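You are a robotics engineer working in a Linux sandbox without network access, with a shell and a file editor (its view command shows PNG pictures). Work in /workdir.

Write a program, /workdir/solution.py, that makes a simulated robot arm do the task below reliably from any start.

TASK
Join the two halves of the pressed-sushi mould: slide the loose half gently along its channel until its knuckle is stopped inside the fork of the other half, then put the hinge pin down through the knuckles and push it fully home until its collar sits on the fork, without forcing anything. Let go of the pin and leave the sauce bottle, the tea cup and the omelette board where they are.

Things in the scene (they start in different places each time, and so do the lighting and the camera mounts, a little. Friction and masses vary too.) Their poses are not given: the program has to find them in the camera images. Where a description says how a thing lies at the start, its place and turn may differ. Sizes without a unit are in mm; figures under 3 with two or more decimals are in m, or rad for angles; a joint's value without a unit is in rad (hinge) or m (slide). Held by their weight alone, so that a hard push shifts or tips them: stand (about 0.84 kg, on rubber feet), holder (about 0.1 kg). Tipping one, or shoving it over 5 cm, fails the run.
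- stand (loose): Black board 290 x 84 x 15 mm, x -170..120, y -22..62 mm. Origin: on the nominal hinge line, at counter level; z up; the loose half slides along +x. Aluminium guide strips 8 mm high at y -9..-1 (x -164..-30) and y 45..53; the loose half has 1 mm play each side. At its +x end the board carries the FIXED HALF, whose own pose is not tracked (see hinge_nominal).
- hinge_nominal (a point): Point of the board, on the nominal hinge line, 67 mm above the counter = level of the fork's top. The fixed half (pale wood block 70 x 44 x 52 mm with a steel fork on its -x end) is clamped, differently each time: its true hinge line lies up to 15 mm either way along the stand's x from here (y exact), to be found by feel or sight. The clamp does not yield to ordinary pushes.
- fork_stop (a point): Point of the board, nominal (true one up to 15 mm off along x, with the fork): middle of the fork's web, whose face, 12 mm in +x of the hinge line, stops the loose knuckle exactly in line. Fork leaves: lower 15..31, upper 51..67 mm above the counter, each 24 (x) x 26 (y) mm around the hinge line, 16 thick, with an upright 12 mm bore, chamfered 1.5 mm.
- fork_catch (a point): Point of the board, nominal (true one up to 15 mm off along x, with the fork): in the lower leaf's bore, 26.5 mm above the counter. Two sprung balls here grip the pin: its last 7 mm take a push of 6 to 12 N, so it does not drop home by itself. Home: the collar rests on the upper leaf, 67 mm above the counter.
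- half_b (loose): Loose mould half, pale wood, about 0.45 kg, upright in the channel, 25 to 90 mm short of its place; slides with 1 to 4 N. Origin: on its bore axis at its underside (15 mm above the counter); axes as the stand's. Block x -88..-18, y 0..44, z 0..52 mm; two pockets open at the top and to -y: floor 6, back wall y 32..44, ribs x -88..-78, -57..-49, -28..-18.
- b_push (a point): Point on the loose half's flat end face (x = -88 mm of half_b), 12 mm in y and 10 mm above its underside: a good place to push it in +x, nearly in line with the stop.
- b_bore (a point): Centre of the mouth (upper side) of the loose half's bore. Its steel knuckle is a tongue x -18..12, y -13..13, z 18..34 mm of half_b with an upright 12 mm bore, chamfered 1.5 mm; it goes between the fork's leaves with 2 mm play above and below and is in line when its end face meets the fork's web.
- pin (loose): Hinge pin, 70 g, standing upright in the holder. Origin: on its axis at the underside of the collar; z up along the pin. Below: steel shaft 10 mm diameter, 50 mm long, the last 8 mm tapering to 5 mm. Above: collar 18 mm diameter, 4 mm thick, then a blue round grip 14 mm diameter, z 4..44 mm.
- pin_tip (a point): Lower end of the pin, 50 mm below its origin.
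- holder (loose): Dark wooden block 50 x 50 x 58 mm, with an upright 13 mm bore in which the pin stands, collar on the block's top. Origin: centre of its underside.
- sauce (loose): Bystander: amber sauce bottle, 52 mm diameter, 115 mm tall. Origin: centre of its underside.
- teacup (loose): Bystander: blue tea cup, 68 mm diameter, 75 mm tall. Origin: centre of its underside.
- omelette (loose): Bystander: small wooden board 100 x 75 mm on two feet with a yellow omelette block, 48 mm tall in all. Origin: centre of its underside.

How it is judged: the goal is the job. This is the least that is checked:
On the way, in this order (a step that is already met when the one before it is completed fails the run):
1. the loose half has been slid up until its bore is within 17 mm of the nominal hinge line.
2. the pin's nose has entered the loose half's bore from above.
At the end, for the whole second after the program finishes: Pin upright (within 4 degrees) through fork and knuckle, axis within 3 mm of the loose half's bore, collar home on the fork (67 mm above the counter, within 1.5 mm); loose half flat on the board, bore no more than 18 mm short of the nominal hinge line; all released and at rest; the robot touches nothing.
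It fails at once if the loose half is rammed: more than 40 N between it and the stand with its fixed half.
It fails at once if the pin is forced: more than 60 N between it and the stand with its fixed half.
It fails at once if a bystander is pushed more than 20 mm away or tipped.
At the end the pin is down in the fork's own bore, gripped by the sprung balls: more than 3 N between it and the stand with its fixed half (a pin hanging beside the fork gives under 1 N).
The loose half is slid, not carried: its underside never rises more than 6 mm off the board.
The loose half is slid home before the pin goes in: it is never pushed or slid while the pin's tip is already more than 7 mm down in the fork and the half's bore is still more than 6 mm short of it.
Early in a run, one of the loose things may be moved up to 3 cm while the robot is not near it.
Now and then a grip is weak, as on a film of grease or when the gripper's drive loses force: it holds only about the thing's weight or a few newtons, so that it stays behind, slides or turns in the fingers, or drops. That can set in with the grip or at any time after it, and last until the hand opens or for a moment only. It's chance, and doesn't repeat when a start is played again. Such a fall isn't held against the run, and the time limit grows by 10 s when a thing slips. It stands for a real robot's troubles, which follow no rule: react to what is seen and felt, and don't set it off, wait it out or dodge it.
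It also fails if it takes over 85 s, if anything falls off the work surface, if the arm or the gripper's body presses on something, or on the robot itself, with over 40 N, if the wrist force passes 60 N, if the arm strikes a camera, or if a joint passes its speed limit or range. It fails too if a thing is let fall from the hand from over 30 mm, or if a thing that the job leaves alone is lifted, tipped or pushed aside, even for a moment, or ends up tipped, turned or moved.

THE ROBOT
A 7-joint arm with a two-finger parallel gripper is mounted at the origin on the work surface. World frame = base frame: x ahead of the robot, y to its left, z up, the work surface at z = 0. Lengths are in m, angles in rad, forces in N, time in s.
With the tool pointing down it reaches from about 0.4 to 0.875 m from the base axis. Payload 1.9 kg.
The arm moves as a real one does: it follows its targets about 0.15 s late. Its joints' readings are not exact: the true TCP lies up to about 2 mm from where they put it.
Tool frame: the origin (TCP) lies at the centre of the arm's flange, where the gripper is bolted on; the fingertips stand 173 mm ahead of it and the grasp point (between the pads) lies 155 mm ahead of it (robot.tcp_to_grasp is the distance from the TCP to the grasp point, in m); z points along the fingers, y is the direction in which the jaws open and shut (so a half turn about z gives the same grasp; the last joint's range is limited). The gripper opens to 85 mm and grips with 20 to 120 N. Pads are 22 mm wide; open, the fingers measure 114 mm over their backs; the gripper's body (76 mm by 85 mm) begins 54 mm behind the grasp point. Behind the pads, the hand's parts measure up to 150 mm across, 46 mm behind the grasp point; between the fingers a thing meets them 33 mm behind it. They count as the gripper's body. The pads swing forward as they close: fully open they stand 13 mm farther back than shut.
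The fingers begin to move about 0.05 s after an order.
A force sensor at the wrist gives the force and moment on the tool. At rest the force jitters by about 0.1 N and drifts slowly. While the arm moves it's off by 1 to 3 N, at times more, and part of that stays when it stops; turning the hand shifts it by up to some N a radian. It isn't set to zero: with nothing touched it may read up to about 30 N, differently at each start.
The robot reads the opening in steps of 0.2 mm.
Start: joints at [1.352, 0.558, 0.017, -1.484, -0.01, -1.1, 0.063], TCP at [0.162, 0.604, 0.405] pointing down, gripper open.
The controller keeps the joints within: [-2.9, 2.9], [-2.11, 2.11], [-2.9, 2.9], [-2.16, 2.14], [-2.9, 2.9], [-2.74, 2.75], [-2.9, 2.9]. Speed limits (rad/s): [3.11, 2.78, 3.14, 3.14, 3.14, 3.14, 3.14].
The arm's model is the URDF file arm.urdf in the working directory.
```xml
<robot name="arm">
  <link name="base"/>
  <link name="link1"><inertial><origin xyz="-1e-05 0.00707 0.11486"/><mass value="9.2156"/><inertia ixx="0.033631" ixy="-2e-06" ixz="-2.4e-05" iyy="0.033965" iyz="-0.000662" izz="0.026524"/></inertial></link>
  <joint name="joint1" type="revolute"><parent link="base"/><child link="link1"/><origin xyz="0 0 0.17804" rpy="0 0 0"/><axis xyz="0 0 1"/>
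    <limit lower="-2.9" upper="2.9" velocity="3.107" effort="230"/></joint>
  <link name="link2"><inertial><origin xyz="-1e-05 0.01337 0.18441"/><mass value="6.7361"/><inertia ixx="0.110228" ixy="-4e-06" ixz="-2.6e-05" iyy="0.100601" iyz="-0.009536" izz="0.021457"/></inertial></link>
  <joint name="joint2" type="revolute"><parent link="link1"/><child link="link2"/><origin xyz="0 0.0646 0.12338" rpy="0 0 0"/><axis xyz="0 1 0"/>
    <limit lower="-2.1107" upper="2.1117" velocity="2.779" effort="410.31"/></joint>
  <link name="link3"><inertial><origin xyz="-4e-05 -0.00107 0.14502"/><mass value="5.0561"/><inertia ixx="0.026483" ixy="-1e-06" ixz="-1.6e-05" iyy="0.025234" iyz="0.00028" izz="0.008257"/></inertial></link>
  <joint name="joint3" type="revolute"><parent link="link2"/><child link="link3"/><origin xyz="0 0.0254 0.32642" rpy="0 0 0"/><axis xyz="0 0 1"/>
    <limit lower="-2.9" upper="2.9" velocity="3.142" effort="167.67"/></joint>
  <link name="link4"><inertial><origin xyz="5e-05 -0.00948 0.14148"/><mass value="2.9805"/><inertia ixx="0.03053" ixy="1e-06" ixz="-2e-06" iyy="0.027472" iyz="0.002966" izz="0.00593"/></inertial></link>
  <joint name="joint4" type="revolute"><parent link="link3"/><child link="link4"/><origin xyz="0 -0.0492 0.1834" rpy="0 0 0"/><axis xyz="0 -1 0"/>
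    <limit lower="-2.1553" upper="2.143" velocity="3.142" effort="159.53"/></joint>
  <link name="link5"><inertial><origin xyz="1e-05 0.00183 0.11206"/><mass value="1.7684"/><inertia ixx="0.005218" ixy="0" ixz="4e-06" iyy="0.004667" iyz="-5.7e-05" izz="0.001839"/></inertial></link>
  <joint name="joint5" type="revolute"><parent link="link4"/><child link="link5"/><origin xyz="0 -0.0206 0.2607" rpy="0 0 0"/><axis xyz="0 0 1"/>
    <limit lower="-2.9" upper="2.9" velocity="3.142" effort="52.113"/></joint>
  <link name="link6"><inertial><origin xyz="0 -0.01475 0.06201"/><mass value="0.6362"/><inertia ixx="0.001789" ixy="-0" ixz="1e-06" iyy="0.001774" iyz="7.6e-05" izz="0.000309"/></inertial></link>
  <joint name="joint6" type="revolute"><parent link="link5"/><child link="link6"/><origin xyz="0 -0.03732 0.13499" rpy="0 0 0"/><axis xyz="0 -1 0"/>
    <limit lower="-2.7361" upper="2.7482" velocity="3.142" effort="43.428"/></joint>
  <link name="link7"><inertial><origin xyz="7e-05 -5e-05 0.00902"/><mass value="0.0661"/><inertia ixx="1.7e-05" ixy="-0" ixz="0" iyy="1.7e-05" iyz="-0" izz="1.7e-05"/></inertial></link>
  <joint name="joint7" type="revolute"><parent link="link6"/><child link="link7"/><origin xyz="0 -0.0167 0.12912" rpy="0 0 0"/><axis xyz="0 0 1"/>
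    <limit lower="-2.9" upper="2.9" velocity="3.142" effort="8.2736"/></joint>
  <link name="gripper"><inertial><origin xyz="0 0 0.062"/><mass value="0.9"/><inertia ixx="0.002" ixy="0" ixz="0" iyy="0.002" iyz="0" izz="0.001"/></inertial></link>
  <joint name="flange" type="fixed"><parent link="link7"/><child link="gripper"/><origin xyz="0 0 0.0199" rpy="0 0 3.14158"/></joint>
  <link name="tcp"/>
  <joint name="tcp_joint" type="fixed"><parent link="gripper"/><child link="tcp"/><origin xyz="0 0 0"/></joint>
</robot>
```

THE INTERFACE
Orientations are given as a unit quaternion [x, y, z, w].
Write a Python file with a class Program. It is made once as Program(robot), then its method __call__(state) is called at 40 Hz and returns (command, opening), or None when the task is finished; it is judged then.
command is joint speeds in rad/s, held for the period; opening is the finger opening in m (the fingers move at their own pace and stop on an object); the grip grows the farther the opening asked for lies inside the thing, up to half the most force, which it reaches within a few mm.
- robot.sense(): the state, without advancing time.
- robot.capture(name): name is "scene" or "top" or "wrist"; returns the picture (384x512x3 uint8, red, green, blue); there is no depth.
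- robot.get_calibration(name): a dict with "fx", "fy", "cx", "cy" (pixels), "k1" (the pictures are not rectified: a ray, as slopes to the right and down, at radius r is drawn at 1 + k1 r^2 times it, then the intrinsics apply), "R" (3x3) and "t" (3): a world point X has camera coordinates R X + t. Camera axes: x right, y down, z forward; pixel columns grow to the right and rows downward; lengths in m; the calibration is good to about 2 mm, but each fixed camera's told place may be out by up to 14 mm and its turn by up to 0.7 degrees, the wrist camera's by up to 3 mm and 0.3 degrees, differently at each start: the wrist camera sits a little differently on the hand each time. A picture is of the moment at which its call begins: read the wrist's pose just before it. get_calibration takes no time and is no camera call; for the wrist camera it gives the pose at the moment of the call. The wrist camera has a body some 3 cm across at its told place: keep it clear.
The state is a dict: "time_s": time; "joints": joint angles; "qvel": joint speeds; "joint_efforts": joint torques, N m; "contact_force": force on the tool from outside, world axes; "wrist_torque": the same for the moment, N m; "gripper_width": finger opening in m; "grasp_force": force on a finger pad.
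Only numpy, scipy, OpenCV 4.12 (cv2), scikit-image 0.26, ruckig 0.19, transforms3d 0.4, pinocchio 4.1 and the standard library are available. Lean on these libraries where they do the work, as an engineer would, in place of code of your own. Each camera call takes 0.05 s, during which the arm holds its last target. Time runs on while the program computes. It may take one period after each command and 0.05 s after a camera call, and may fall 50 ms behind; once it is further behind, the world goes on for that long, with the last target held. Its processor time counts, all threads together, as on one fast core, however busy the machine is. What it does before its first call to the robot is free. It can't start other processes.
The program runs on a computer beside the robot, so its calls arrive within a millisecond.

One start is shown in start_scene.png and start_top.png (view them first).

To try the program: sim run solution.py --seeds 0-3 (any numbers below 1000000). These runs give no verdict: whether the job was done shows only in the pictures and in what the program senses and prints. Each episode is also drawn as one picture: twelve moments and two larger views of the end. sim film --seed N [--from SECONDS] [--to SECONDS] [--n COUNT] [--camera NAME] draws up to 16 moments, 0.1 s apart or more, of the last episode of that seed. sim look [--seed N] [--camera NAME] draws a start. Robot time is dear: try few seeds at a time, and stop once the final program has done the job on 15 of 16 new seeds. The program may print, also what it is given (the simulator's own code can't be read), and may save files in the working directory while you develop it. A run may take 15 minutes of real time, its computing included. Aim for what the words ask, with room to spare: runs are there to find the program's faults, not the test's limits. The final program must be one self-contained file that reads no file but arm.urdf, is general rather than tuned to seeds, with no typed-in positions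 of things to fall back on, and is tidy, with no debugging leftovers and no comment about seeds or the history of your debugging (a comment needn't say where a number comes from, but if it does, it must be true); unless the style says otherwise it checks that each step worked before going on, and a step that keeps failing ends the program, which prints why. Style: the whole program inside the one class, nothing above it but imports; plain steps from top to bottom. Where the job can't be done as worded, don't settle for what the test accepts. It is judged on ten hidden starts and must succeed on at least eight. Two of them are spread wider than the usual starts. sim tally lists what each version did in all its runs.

View /workdir/start_scene.png

View /workdir/start_top.png

```bash
cd /workdir; ls -la; sim --help; sim run --help; sim look --help; sim film --help; nproc; python3 -V; cat arm.urdf | head -50
```

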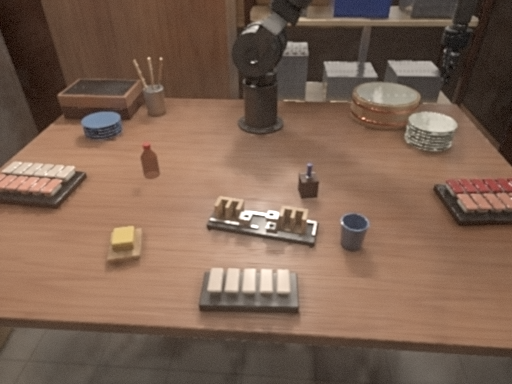

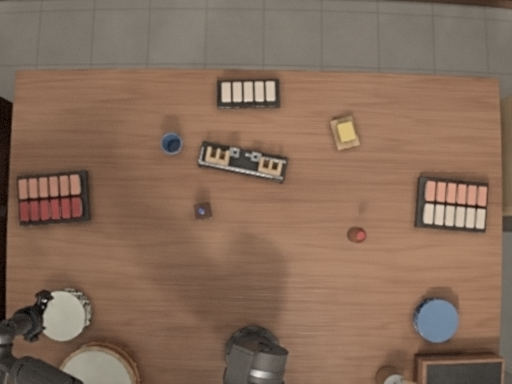

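```text
total 516
drwxr-xr-x  3 agent agent   4096 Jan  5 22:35 .
drwxr-xr-x 23 root  root    4096 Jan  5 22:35 ..
-rw-r--r--  1 agent agent   3480 Jan  1  1970 arm.urdf
drwxr-xr-x  2 agent agent   4096 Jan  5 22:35 pics
-rw-r--r--  1 agent agent 267954 Jan  1  1970 start_scene.png
-rw-r--r--  1 agent agent 238013 Jan  1  1970 start_top.png
usage: sim [-h] {run,look,film,tally} ...

positional arguments:
  {run,look,film,tally}

options:
  -h, --help            show this help message and exit
usage: sim run [-h] [--seeds SEEDS] [--film] program

positional arguments:
  program

options:
  -h, --help     show this help message and exit
  --seeds SEEDS
  --film
usage: sim look [-h] [--seed SEED] [--camera CAMERA]

options:
  -h, --help       show this help message and exit
  --seed SEED
  --camera CAMERA
usage: sim film [-h] [--seed SEED] [--from START] [--to STOP] [--n N]
                [--camera CAMERA]

options:
  -h, --help       show this help message and exit
  --seed SEED
  --from START
  --to STOP
  --n N
  --camera CAMERA
4
Python 3.13.15
<robot name="arm">
  <link name="base"/>
  <link name="link1"><inertial><origin xyz="-1e-05 0.00707 0.11486"/><mass value="9.2156"/><inertia ixx="0.033631" ixy="-2e-06" ixz="-2.4e-05" iyy="0.033965" iyz="-0.000662" izz="0.026524"/></inertial></link>
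  <joint name="joint1" type="revolute"><parent link="base"/><child link="link1"/><origin xyz="0 0 0.17804" rpy="0 0 0"/><axis xyz="0 0 1"/>
    <limit lower="-2.9" upper="2.9" velocity="3.107" effort="230"/></joint>
  <link name="link2"><inertial><origin xyz="-1e-05 0.01337 0.18441"/><mass value="6.7361"/><inertia ixx="0.110228" ixy="-4e-06" ixz="-2.6e-05" iyy="0.100601" iyz="-0.009536" izz="0.021457"/></inertial></link>
  <joint name="joint2" type="revolute"><parent link="link1"/><child link="link2"/><origin xyz="0 0.0646 0.12338" rpy="0 0 0"/><axis xyz="0 1 0"/>
    <limit lower="-2.1107" upper="2.1117" velocity="2.779" effort="410.31"/></joint>
  <link name="link3"><inertial><origin xyz="-4e-05 -0.00107 0.14502"/><mass value="5.0561"/><inertia ixx="0.026483" ixy="-1e-06" ixz="-1.6e-05" iyy="0.025234" iyz="0.00028" izz="0.008257"/></inertial></link>
  <joint name="joint3" type="revolute"><parent link="link2"/><child link="link3"/><origin xyz="0 0.0254 0.32642" rpy="0 0 0"/><axis xyz="0 0 1"/>
    <limit lower="-2.9" upper="2.9" velocity="3.142" effort="167.67"/></joint>
  <link name="link4"><inertial><origin xyz="5e-05 -0.00948 0.14148"/><mass value="2.9805"/><inertia ixx="0.03053" ixy="1e-06" ixz="-2e-06" iyy="0.027472" iyz="0.002966" izz="0.00593"/></inertial></link>
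  <joint name="joint4" type="revolute"><parent link="link3"/><child link="link4"/><origin xyz="0 -0.0492 0.1834" rpy="0 0 0"/><axis xyz="0 -1 0"/>
    <limit lower="-2.1553" upper="2.143" velocity="3.142" effort="159.53"/></joint>
  <link name="link5"><inertial><origin xyz="1e-05 0.00183 0.11206"/><mass value="1.7684"/><inertia ixx="0.005218" ixy="0" ixz="4e-06" iyy="0.004667" iyz="-5.7e-05" izz="0.001839"/></inertial></link>
  <joint name="joint5" type="revolute"><parent link="link4"/><child link="link5"/><origin xyz="0 -0.0206 0.2607" rpy="0 0 0"/><axis xyz="0 0 1"/>
    <limit lower="-2.9" upper="2.9" velocity="3.142" effort="52.113"/></joint>
  <link name="link6"><inertial><origin xyz="0 -0.01475 0.06201"/><mass value="0.6362"/><inertia ixx="0.001789" ixy="-0" ixz="1e-06" iyy="0.001774" iyz="7.6e-05" izz="0.000309"/></inertial></link>
  <joint name="joint6" type="revolute"><parent link="link5"/><child link="link6"/><origin xyz="0 -0.03732 0.13499" rpy="0 0 0"/><axis xyz="0 -1 0"/>
    <limit lower="-2.7361" upper="2.7482" velocity="3.142" effort="43.428"/></joint>
  <link name="link7"><inertial><origin xyz="7e-05 -5e-05 0.00902"/><mass value="0.0661"/><inertia ixx="1.7e-05" ixy="-0" ixz="0" iyy="1.7e-05" iyz="-0" izz="1.7e-05"/></inertial></link>
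  <joint name="joint7" type="revolute"><parent link="link6"/><child link="link7"/><origin xyz="0 -0.0167 0.12912" rpy="0 0 0"/><axis xyz="0 0 1"/>
    <limit lower="-2.9" upper="2.9" velocity="3.142" effort="8.2736"/></joint>
  <link name="gripper"><inertial><origin xyz="0 0 0.062"/><mass value="0.9"/><inertia ixx="0.002" ixy="0" ixz="0" iyy="0.002" iyz="0" izz="0.001"/></inertial></link>
  <joint name="flange" type="fixed"><parent link="link7"/><child link="gripper"/><origin xyz="0 0 0.0199" rpy="0 0 3.14158"/></joint>
  <link name="tcp"/>
  <joint name="tcp_joint" type="fixed"><parent link="gripper"/><child link="tcp"/><origin xyz="0 0 0"/></joint>
</robot>
```

```bash
cd /workdir; for s in 0 1 2 3 4 5 6 7 8 9 10 11; do sim look --seed $s --camera top; done; sim look --seed 0 --camera wrist; sim look --seed 0; ls pics; sim tally
```

```text
picture: /workdir/pics/look_1.png
picture: /workdir/pics/look_2.png
picture: /workdir/pics/look_3.png
picture: /workdir/pics/look_4.png
picture: /workdir/pics/look_5.png
picture: /workdir/pics/look_6.png
picture: /workdir/pics/look_7.png
picture: /workdir/pics/look_8.png
picture: /workdir/pics/look_9.png
picture: /workdir/pics/look_10.png
picture: /workdir/pics/look_11.png
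picture: /workdir/pics/look_12.png
picture: /workdir/pics/look_13.png
picture: /workdir/pics/look_14.png
look_1.png
look_10.png
look_11.png
look_12.png
look_13.png
look_14.png
look_2.png
look_3.png
look_4.png
look_5.png
look_6.png
look_7.png
look_8.png
look_9.png
no runs yet
```

```bash
cd /workdir; mkdir -p dev; python3 -c "
import cv2,numpy as np
I=[cv2.imread(f'pics/look_{i}.png') for i in range(1,13)]
print(I[0].shape)
cv2.imwrite('dev/m.png',np.vstack([np.hstack(I[i:i+3]) for i in range(0,12,3)]))"
```

View /workdir/dev/m.png

View /workdir/pics/look_13.png

```text
(384, 512, 3)
```

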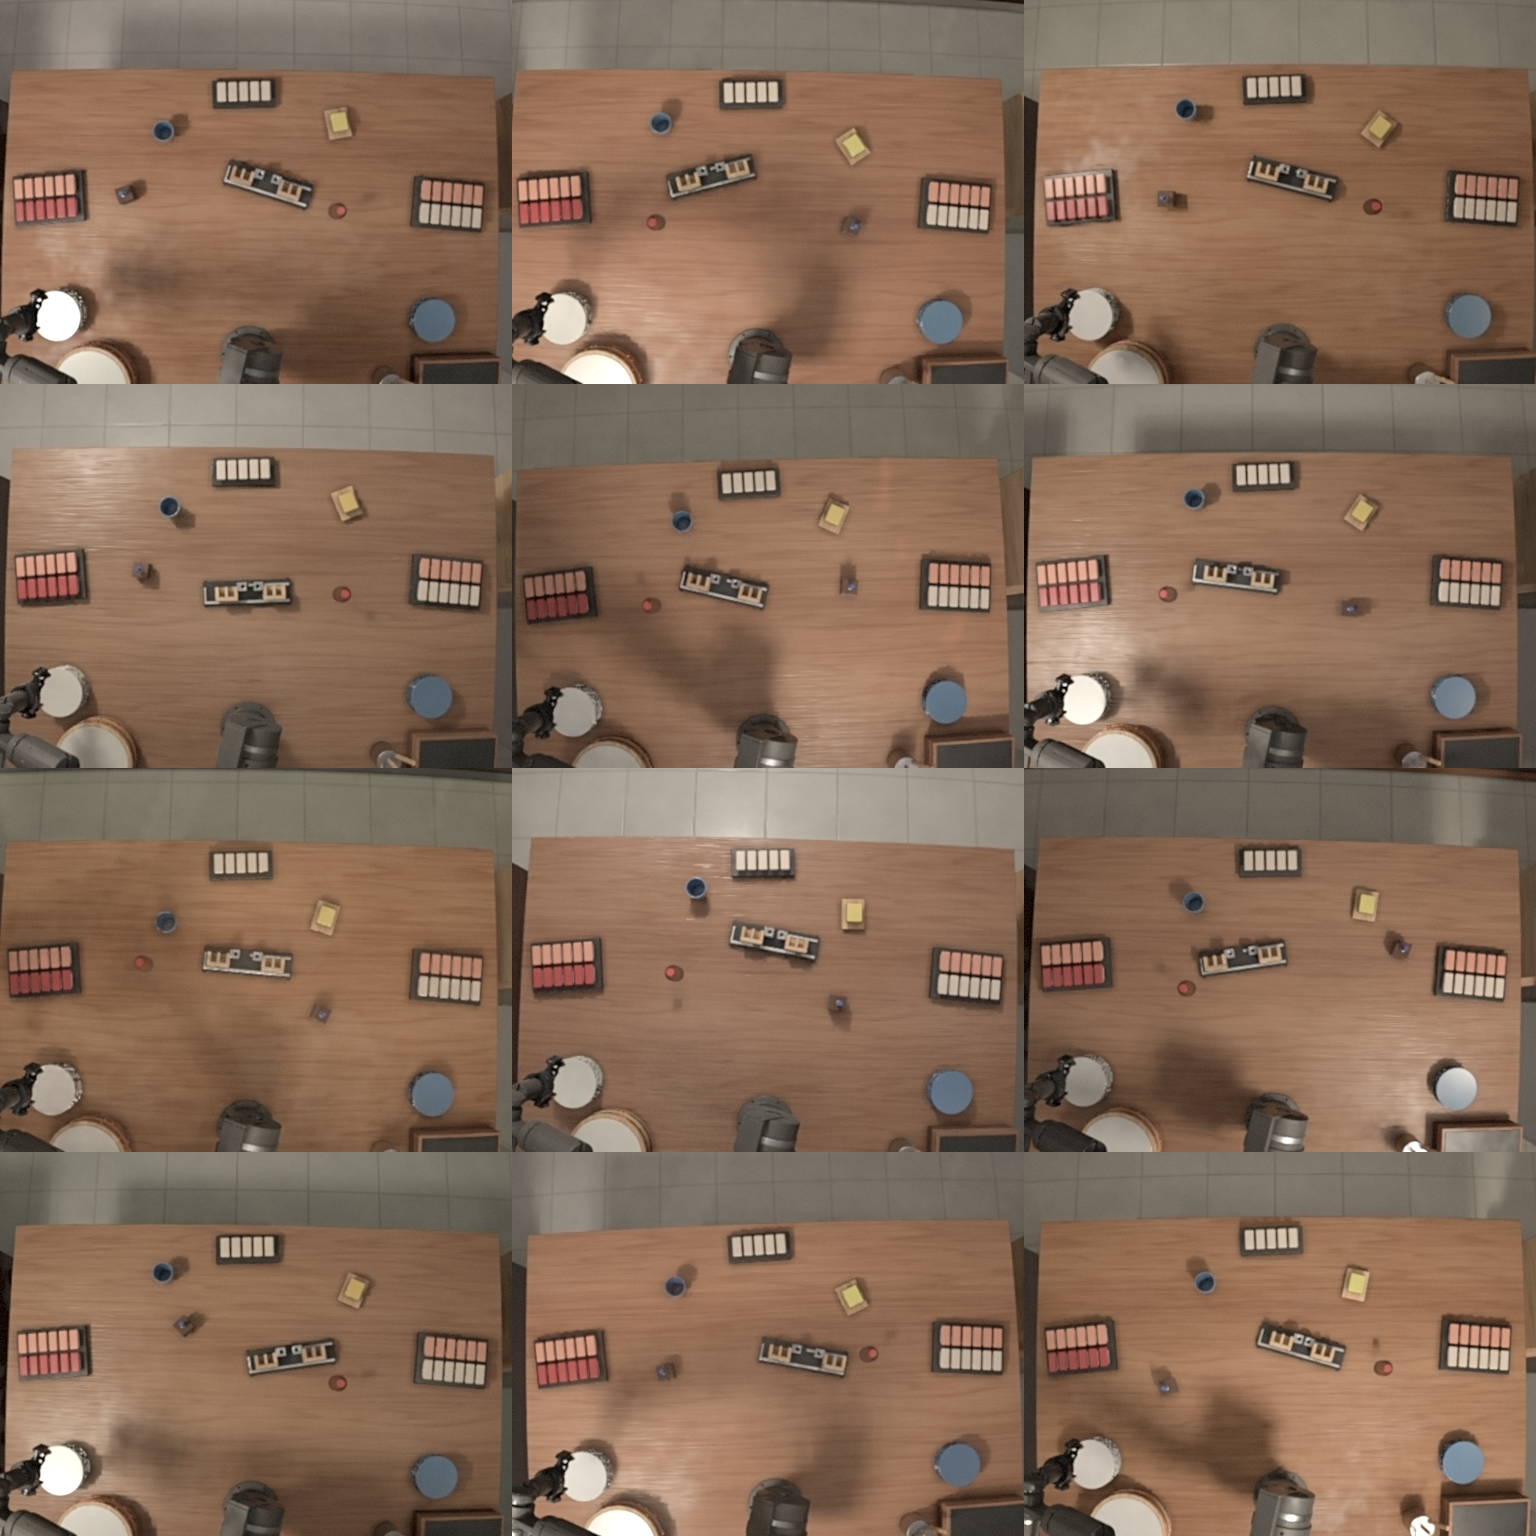

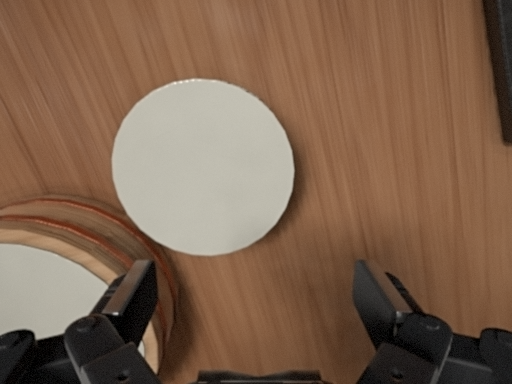

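```bash
cd /workdir; cat > dev/p0.py <<'E'
import numpy as np, pinocchio as pin, pickle
class Program:
    def __init__(s,r):
        s.r=r
        s.m=pin.buildModelFromUrdf('arm.urdf'); s.d=s.m.createData()
    def __call__(s,st):
        np.set_printoptions(precision=4,suppress=True)
        print(st, [a for a in dir(s.r) if a[0]!='_'], s.r.tcp_to_grasp)
        pin.framesForwardKinematics(s.m,s.d,np.array(st['joints']))
        T=s.d.oMf[s.m.getFrameId('tcp')].homogeneous; print(T)
        out={}
        for n in ['scene','top','wrist']:
            c=s.r.get_calibration(n); print(n,c)
            C=np.eye(4);C[:3,:3]=c['R'];C[:3,3]=c['t'];C=np.linalg.inv(C);print(C)
            out[n]=(c,s.r.capture(n))
        print(np.linalg.inv(T)@C)
        pickle.dump(out,open('dev/p0.pkl','wb'))
        return None
E
sim run dev/p0.py --seeds 0; ls dev . pics
```

```text
seed 0: ran (1.45 s)
  peaks (forces smoothed over 0.04 s; joint_speed as a share of its limit): {'wrist_N': 0.07, 'joint_speed': 0.0}
  printed:
    {'time_s': 0.0, 'joints': array([ 1.3522,  0.5589,  0.0174, -1.4848, -0.0102, -1.0996,  0.0626]), 'qvel': array([-0.0014, -0.0011, -0.0007, -0.    ,  0.0005,  0.0019,  0.0003]), 'joint_efforts': array([ -0.0231, -77.0691,  -2.4065,  19.7391,  -0.7177,  -0.0034,
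             0.0219]), 'contact_force': array([  4.1506,   7.8929, -13.2152]), 'wrist_torque': array([ 0.1997, -0.2535, -0.092 ]), 'grasp_force': 0.0, 'gripper_width': 0.085409} ['MotionError', 'capture', 'get_calibration', 'sense', 'tcp_to_grasp'] 0.1547
    [[ 0.2588  0.9659 -0.0005  0.1617]
     [ 0.9659 -0.2588 -0.0016  0.6037]
     [-0.0016 -0.     -1.      0.4038]
     [ 0.      0.      0.      1.    ]]
    scene {'fx': 382.9361272856116, 'fy': 382.9361272856116, 'cx': 256.02005818071984, 'cy': 185.5425686945705, 'k1': 0.012477639753728419, 'R': array([[-0.0956,  0.9953,  0.0128],
           [ 0.558 ,  0.0642, -0.8273],
           [-0.8243, -0.0719, -0.5615]]), 't': array([ 0.0469, -0.2334,  1.5737])}
    [[-0.0956  0.558  -0.8243  1.432 ]
     [ 0.9953  0.0642 -0.0719  0.0815]
     [ 0.0128 -0.8273 -0.5615  0.69  ]
     [ 0.      0.      0.      1.    ]]
    top {'fx': 527.4436379239131, 'fy': 527.4436379239131, 'cx': 249.1975256775251, 'cy': 190.21715699875398, 'k1': -0.16116994288315648, 'R': array([[ 0.0054, -1.    , -0.001 ],
           [-0.9982, -0.0054, -0.0598],
           [ 0.0598,  0.0013, -0.9982]]), 't': array([0.0033, 0.5383, 1.7167])}
    [[ 0.0054 -0.9982  0.0598  0.4346]
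     [-1.     -0.0054  0.0013  0.0039]
     [-0.001  -0.0598 -0.9982  1.7458]
     [ 0.      0.      0.      1.    ]]
    wrist {'fx': 335.65936745767857, 'fy': 335.65936745767857, 'cx': 251.48125045639358, 'cy': 193.74399918746184, 'k1': 0.02859839993840685, 'R': array([[ 0.966 , -0.2585,  0.0008],
           [-0.2464, -0.9196,  0.3059],
           [-0.0783, -0.2957, -0.9521]]), 't': array([0.0005, 0.5543, 0.5703])}
    [[ 0.966  -0.2464 -0.0783  0.1808]
     [-0.2585 -0.9196 -0.2957  0.6785]
     [ 0.0008  0.3059 -0.9521  0.3734]
     [ 0.      0.      0.      1.    ]]
    [[ 0.0003 -0.9526 -0.3043  0.0773]
     [ 1.      0.      0.0009 -0.0009]
     [-0.0008 -0.3043  0.9526  0.0303]
     [ 0.      0.      0.      1.    ]]
1 run
.:
arm.urdf
dev
pics
start_scene.png
start_top.png

dev:
m.png
p0.pkl
p0.py

pics:
look_1.png
look_10.png
look_11.png
look_12.png
look_13.png
look_14.png
look_2.png
look_3.png
look_4.png
look_5.png
look_6.png
look_7.png
look_8.png
look_9.png
```

```bash
cd /workdir; for s in $(seq 12 47); do sim look --seed $s --camera top; done >/dev/null; mkdir -p dev/top; for i in $(seq 1 12); do cp pics/look_$i.png dev/top/$((i-1)).png; done; for i in $(seq 15 50); do cp pics/look_$i.png dev/top/$((i-3)).png; done; python3 -c "
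import cv2,numpy as np
I=[cv2.imread(f'dev/top/{i}.png')[70:270,90:420] for i in range(12,47)]
cv2.imwrite('dev/m.png',np.vstack([np.hstack(I[i:i+5]) for i in range(0,35,5)]))
I=[cv2.resize(cv2.imread(f'dev/top/{i}.png')[110:250,110:380],None,fx=5,fy=5,interpolation=cv2.INTER_CUBIC) for i in (10,6)]
cv2.imwrite('dev/m2.png',np.vstack(I))"
```

View /workdir/dev/m.png

View /workdir/dev/m2.png

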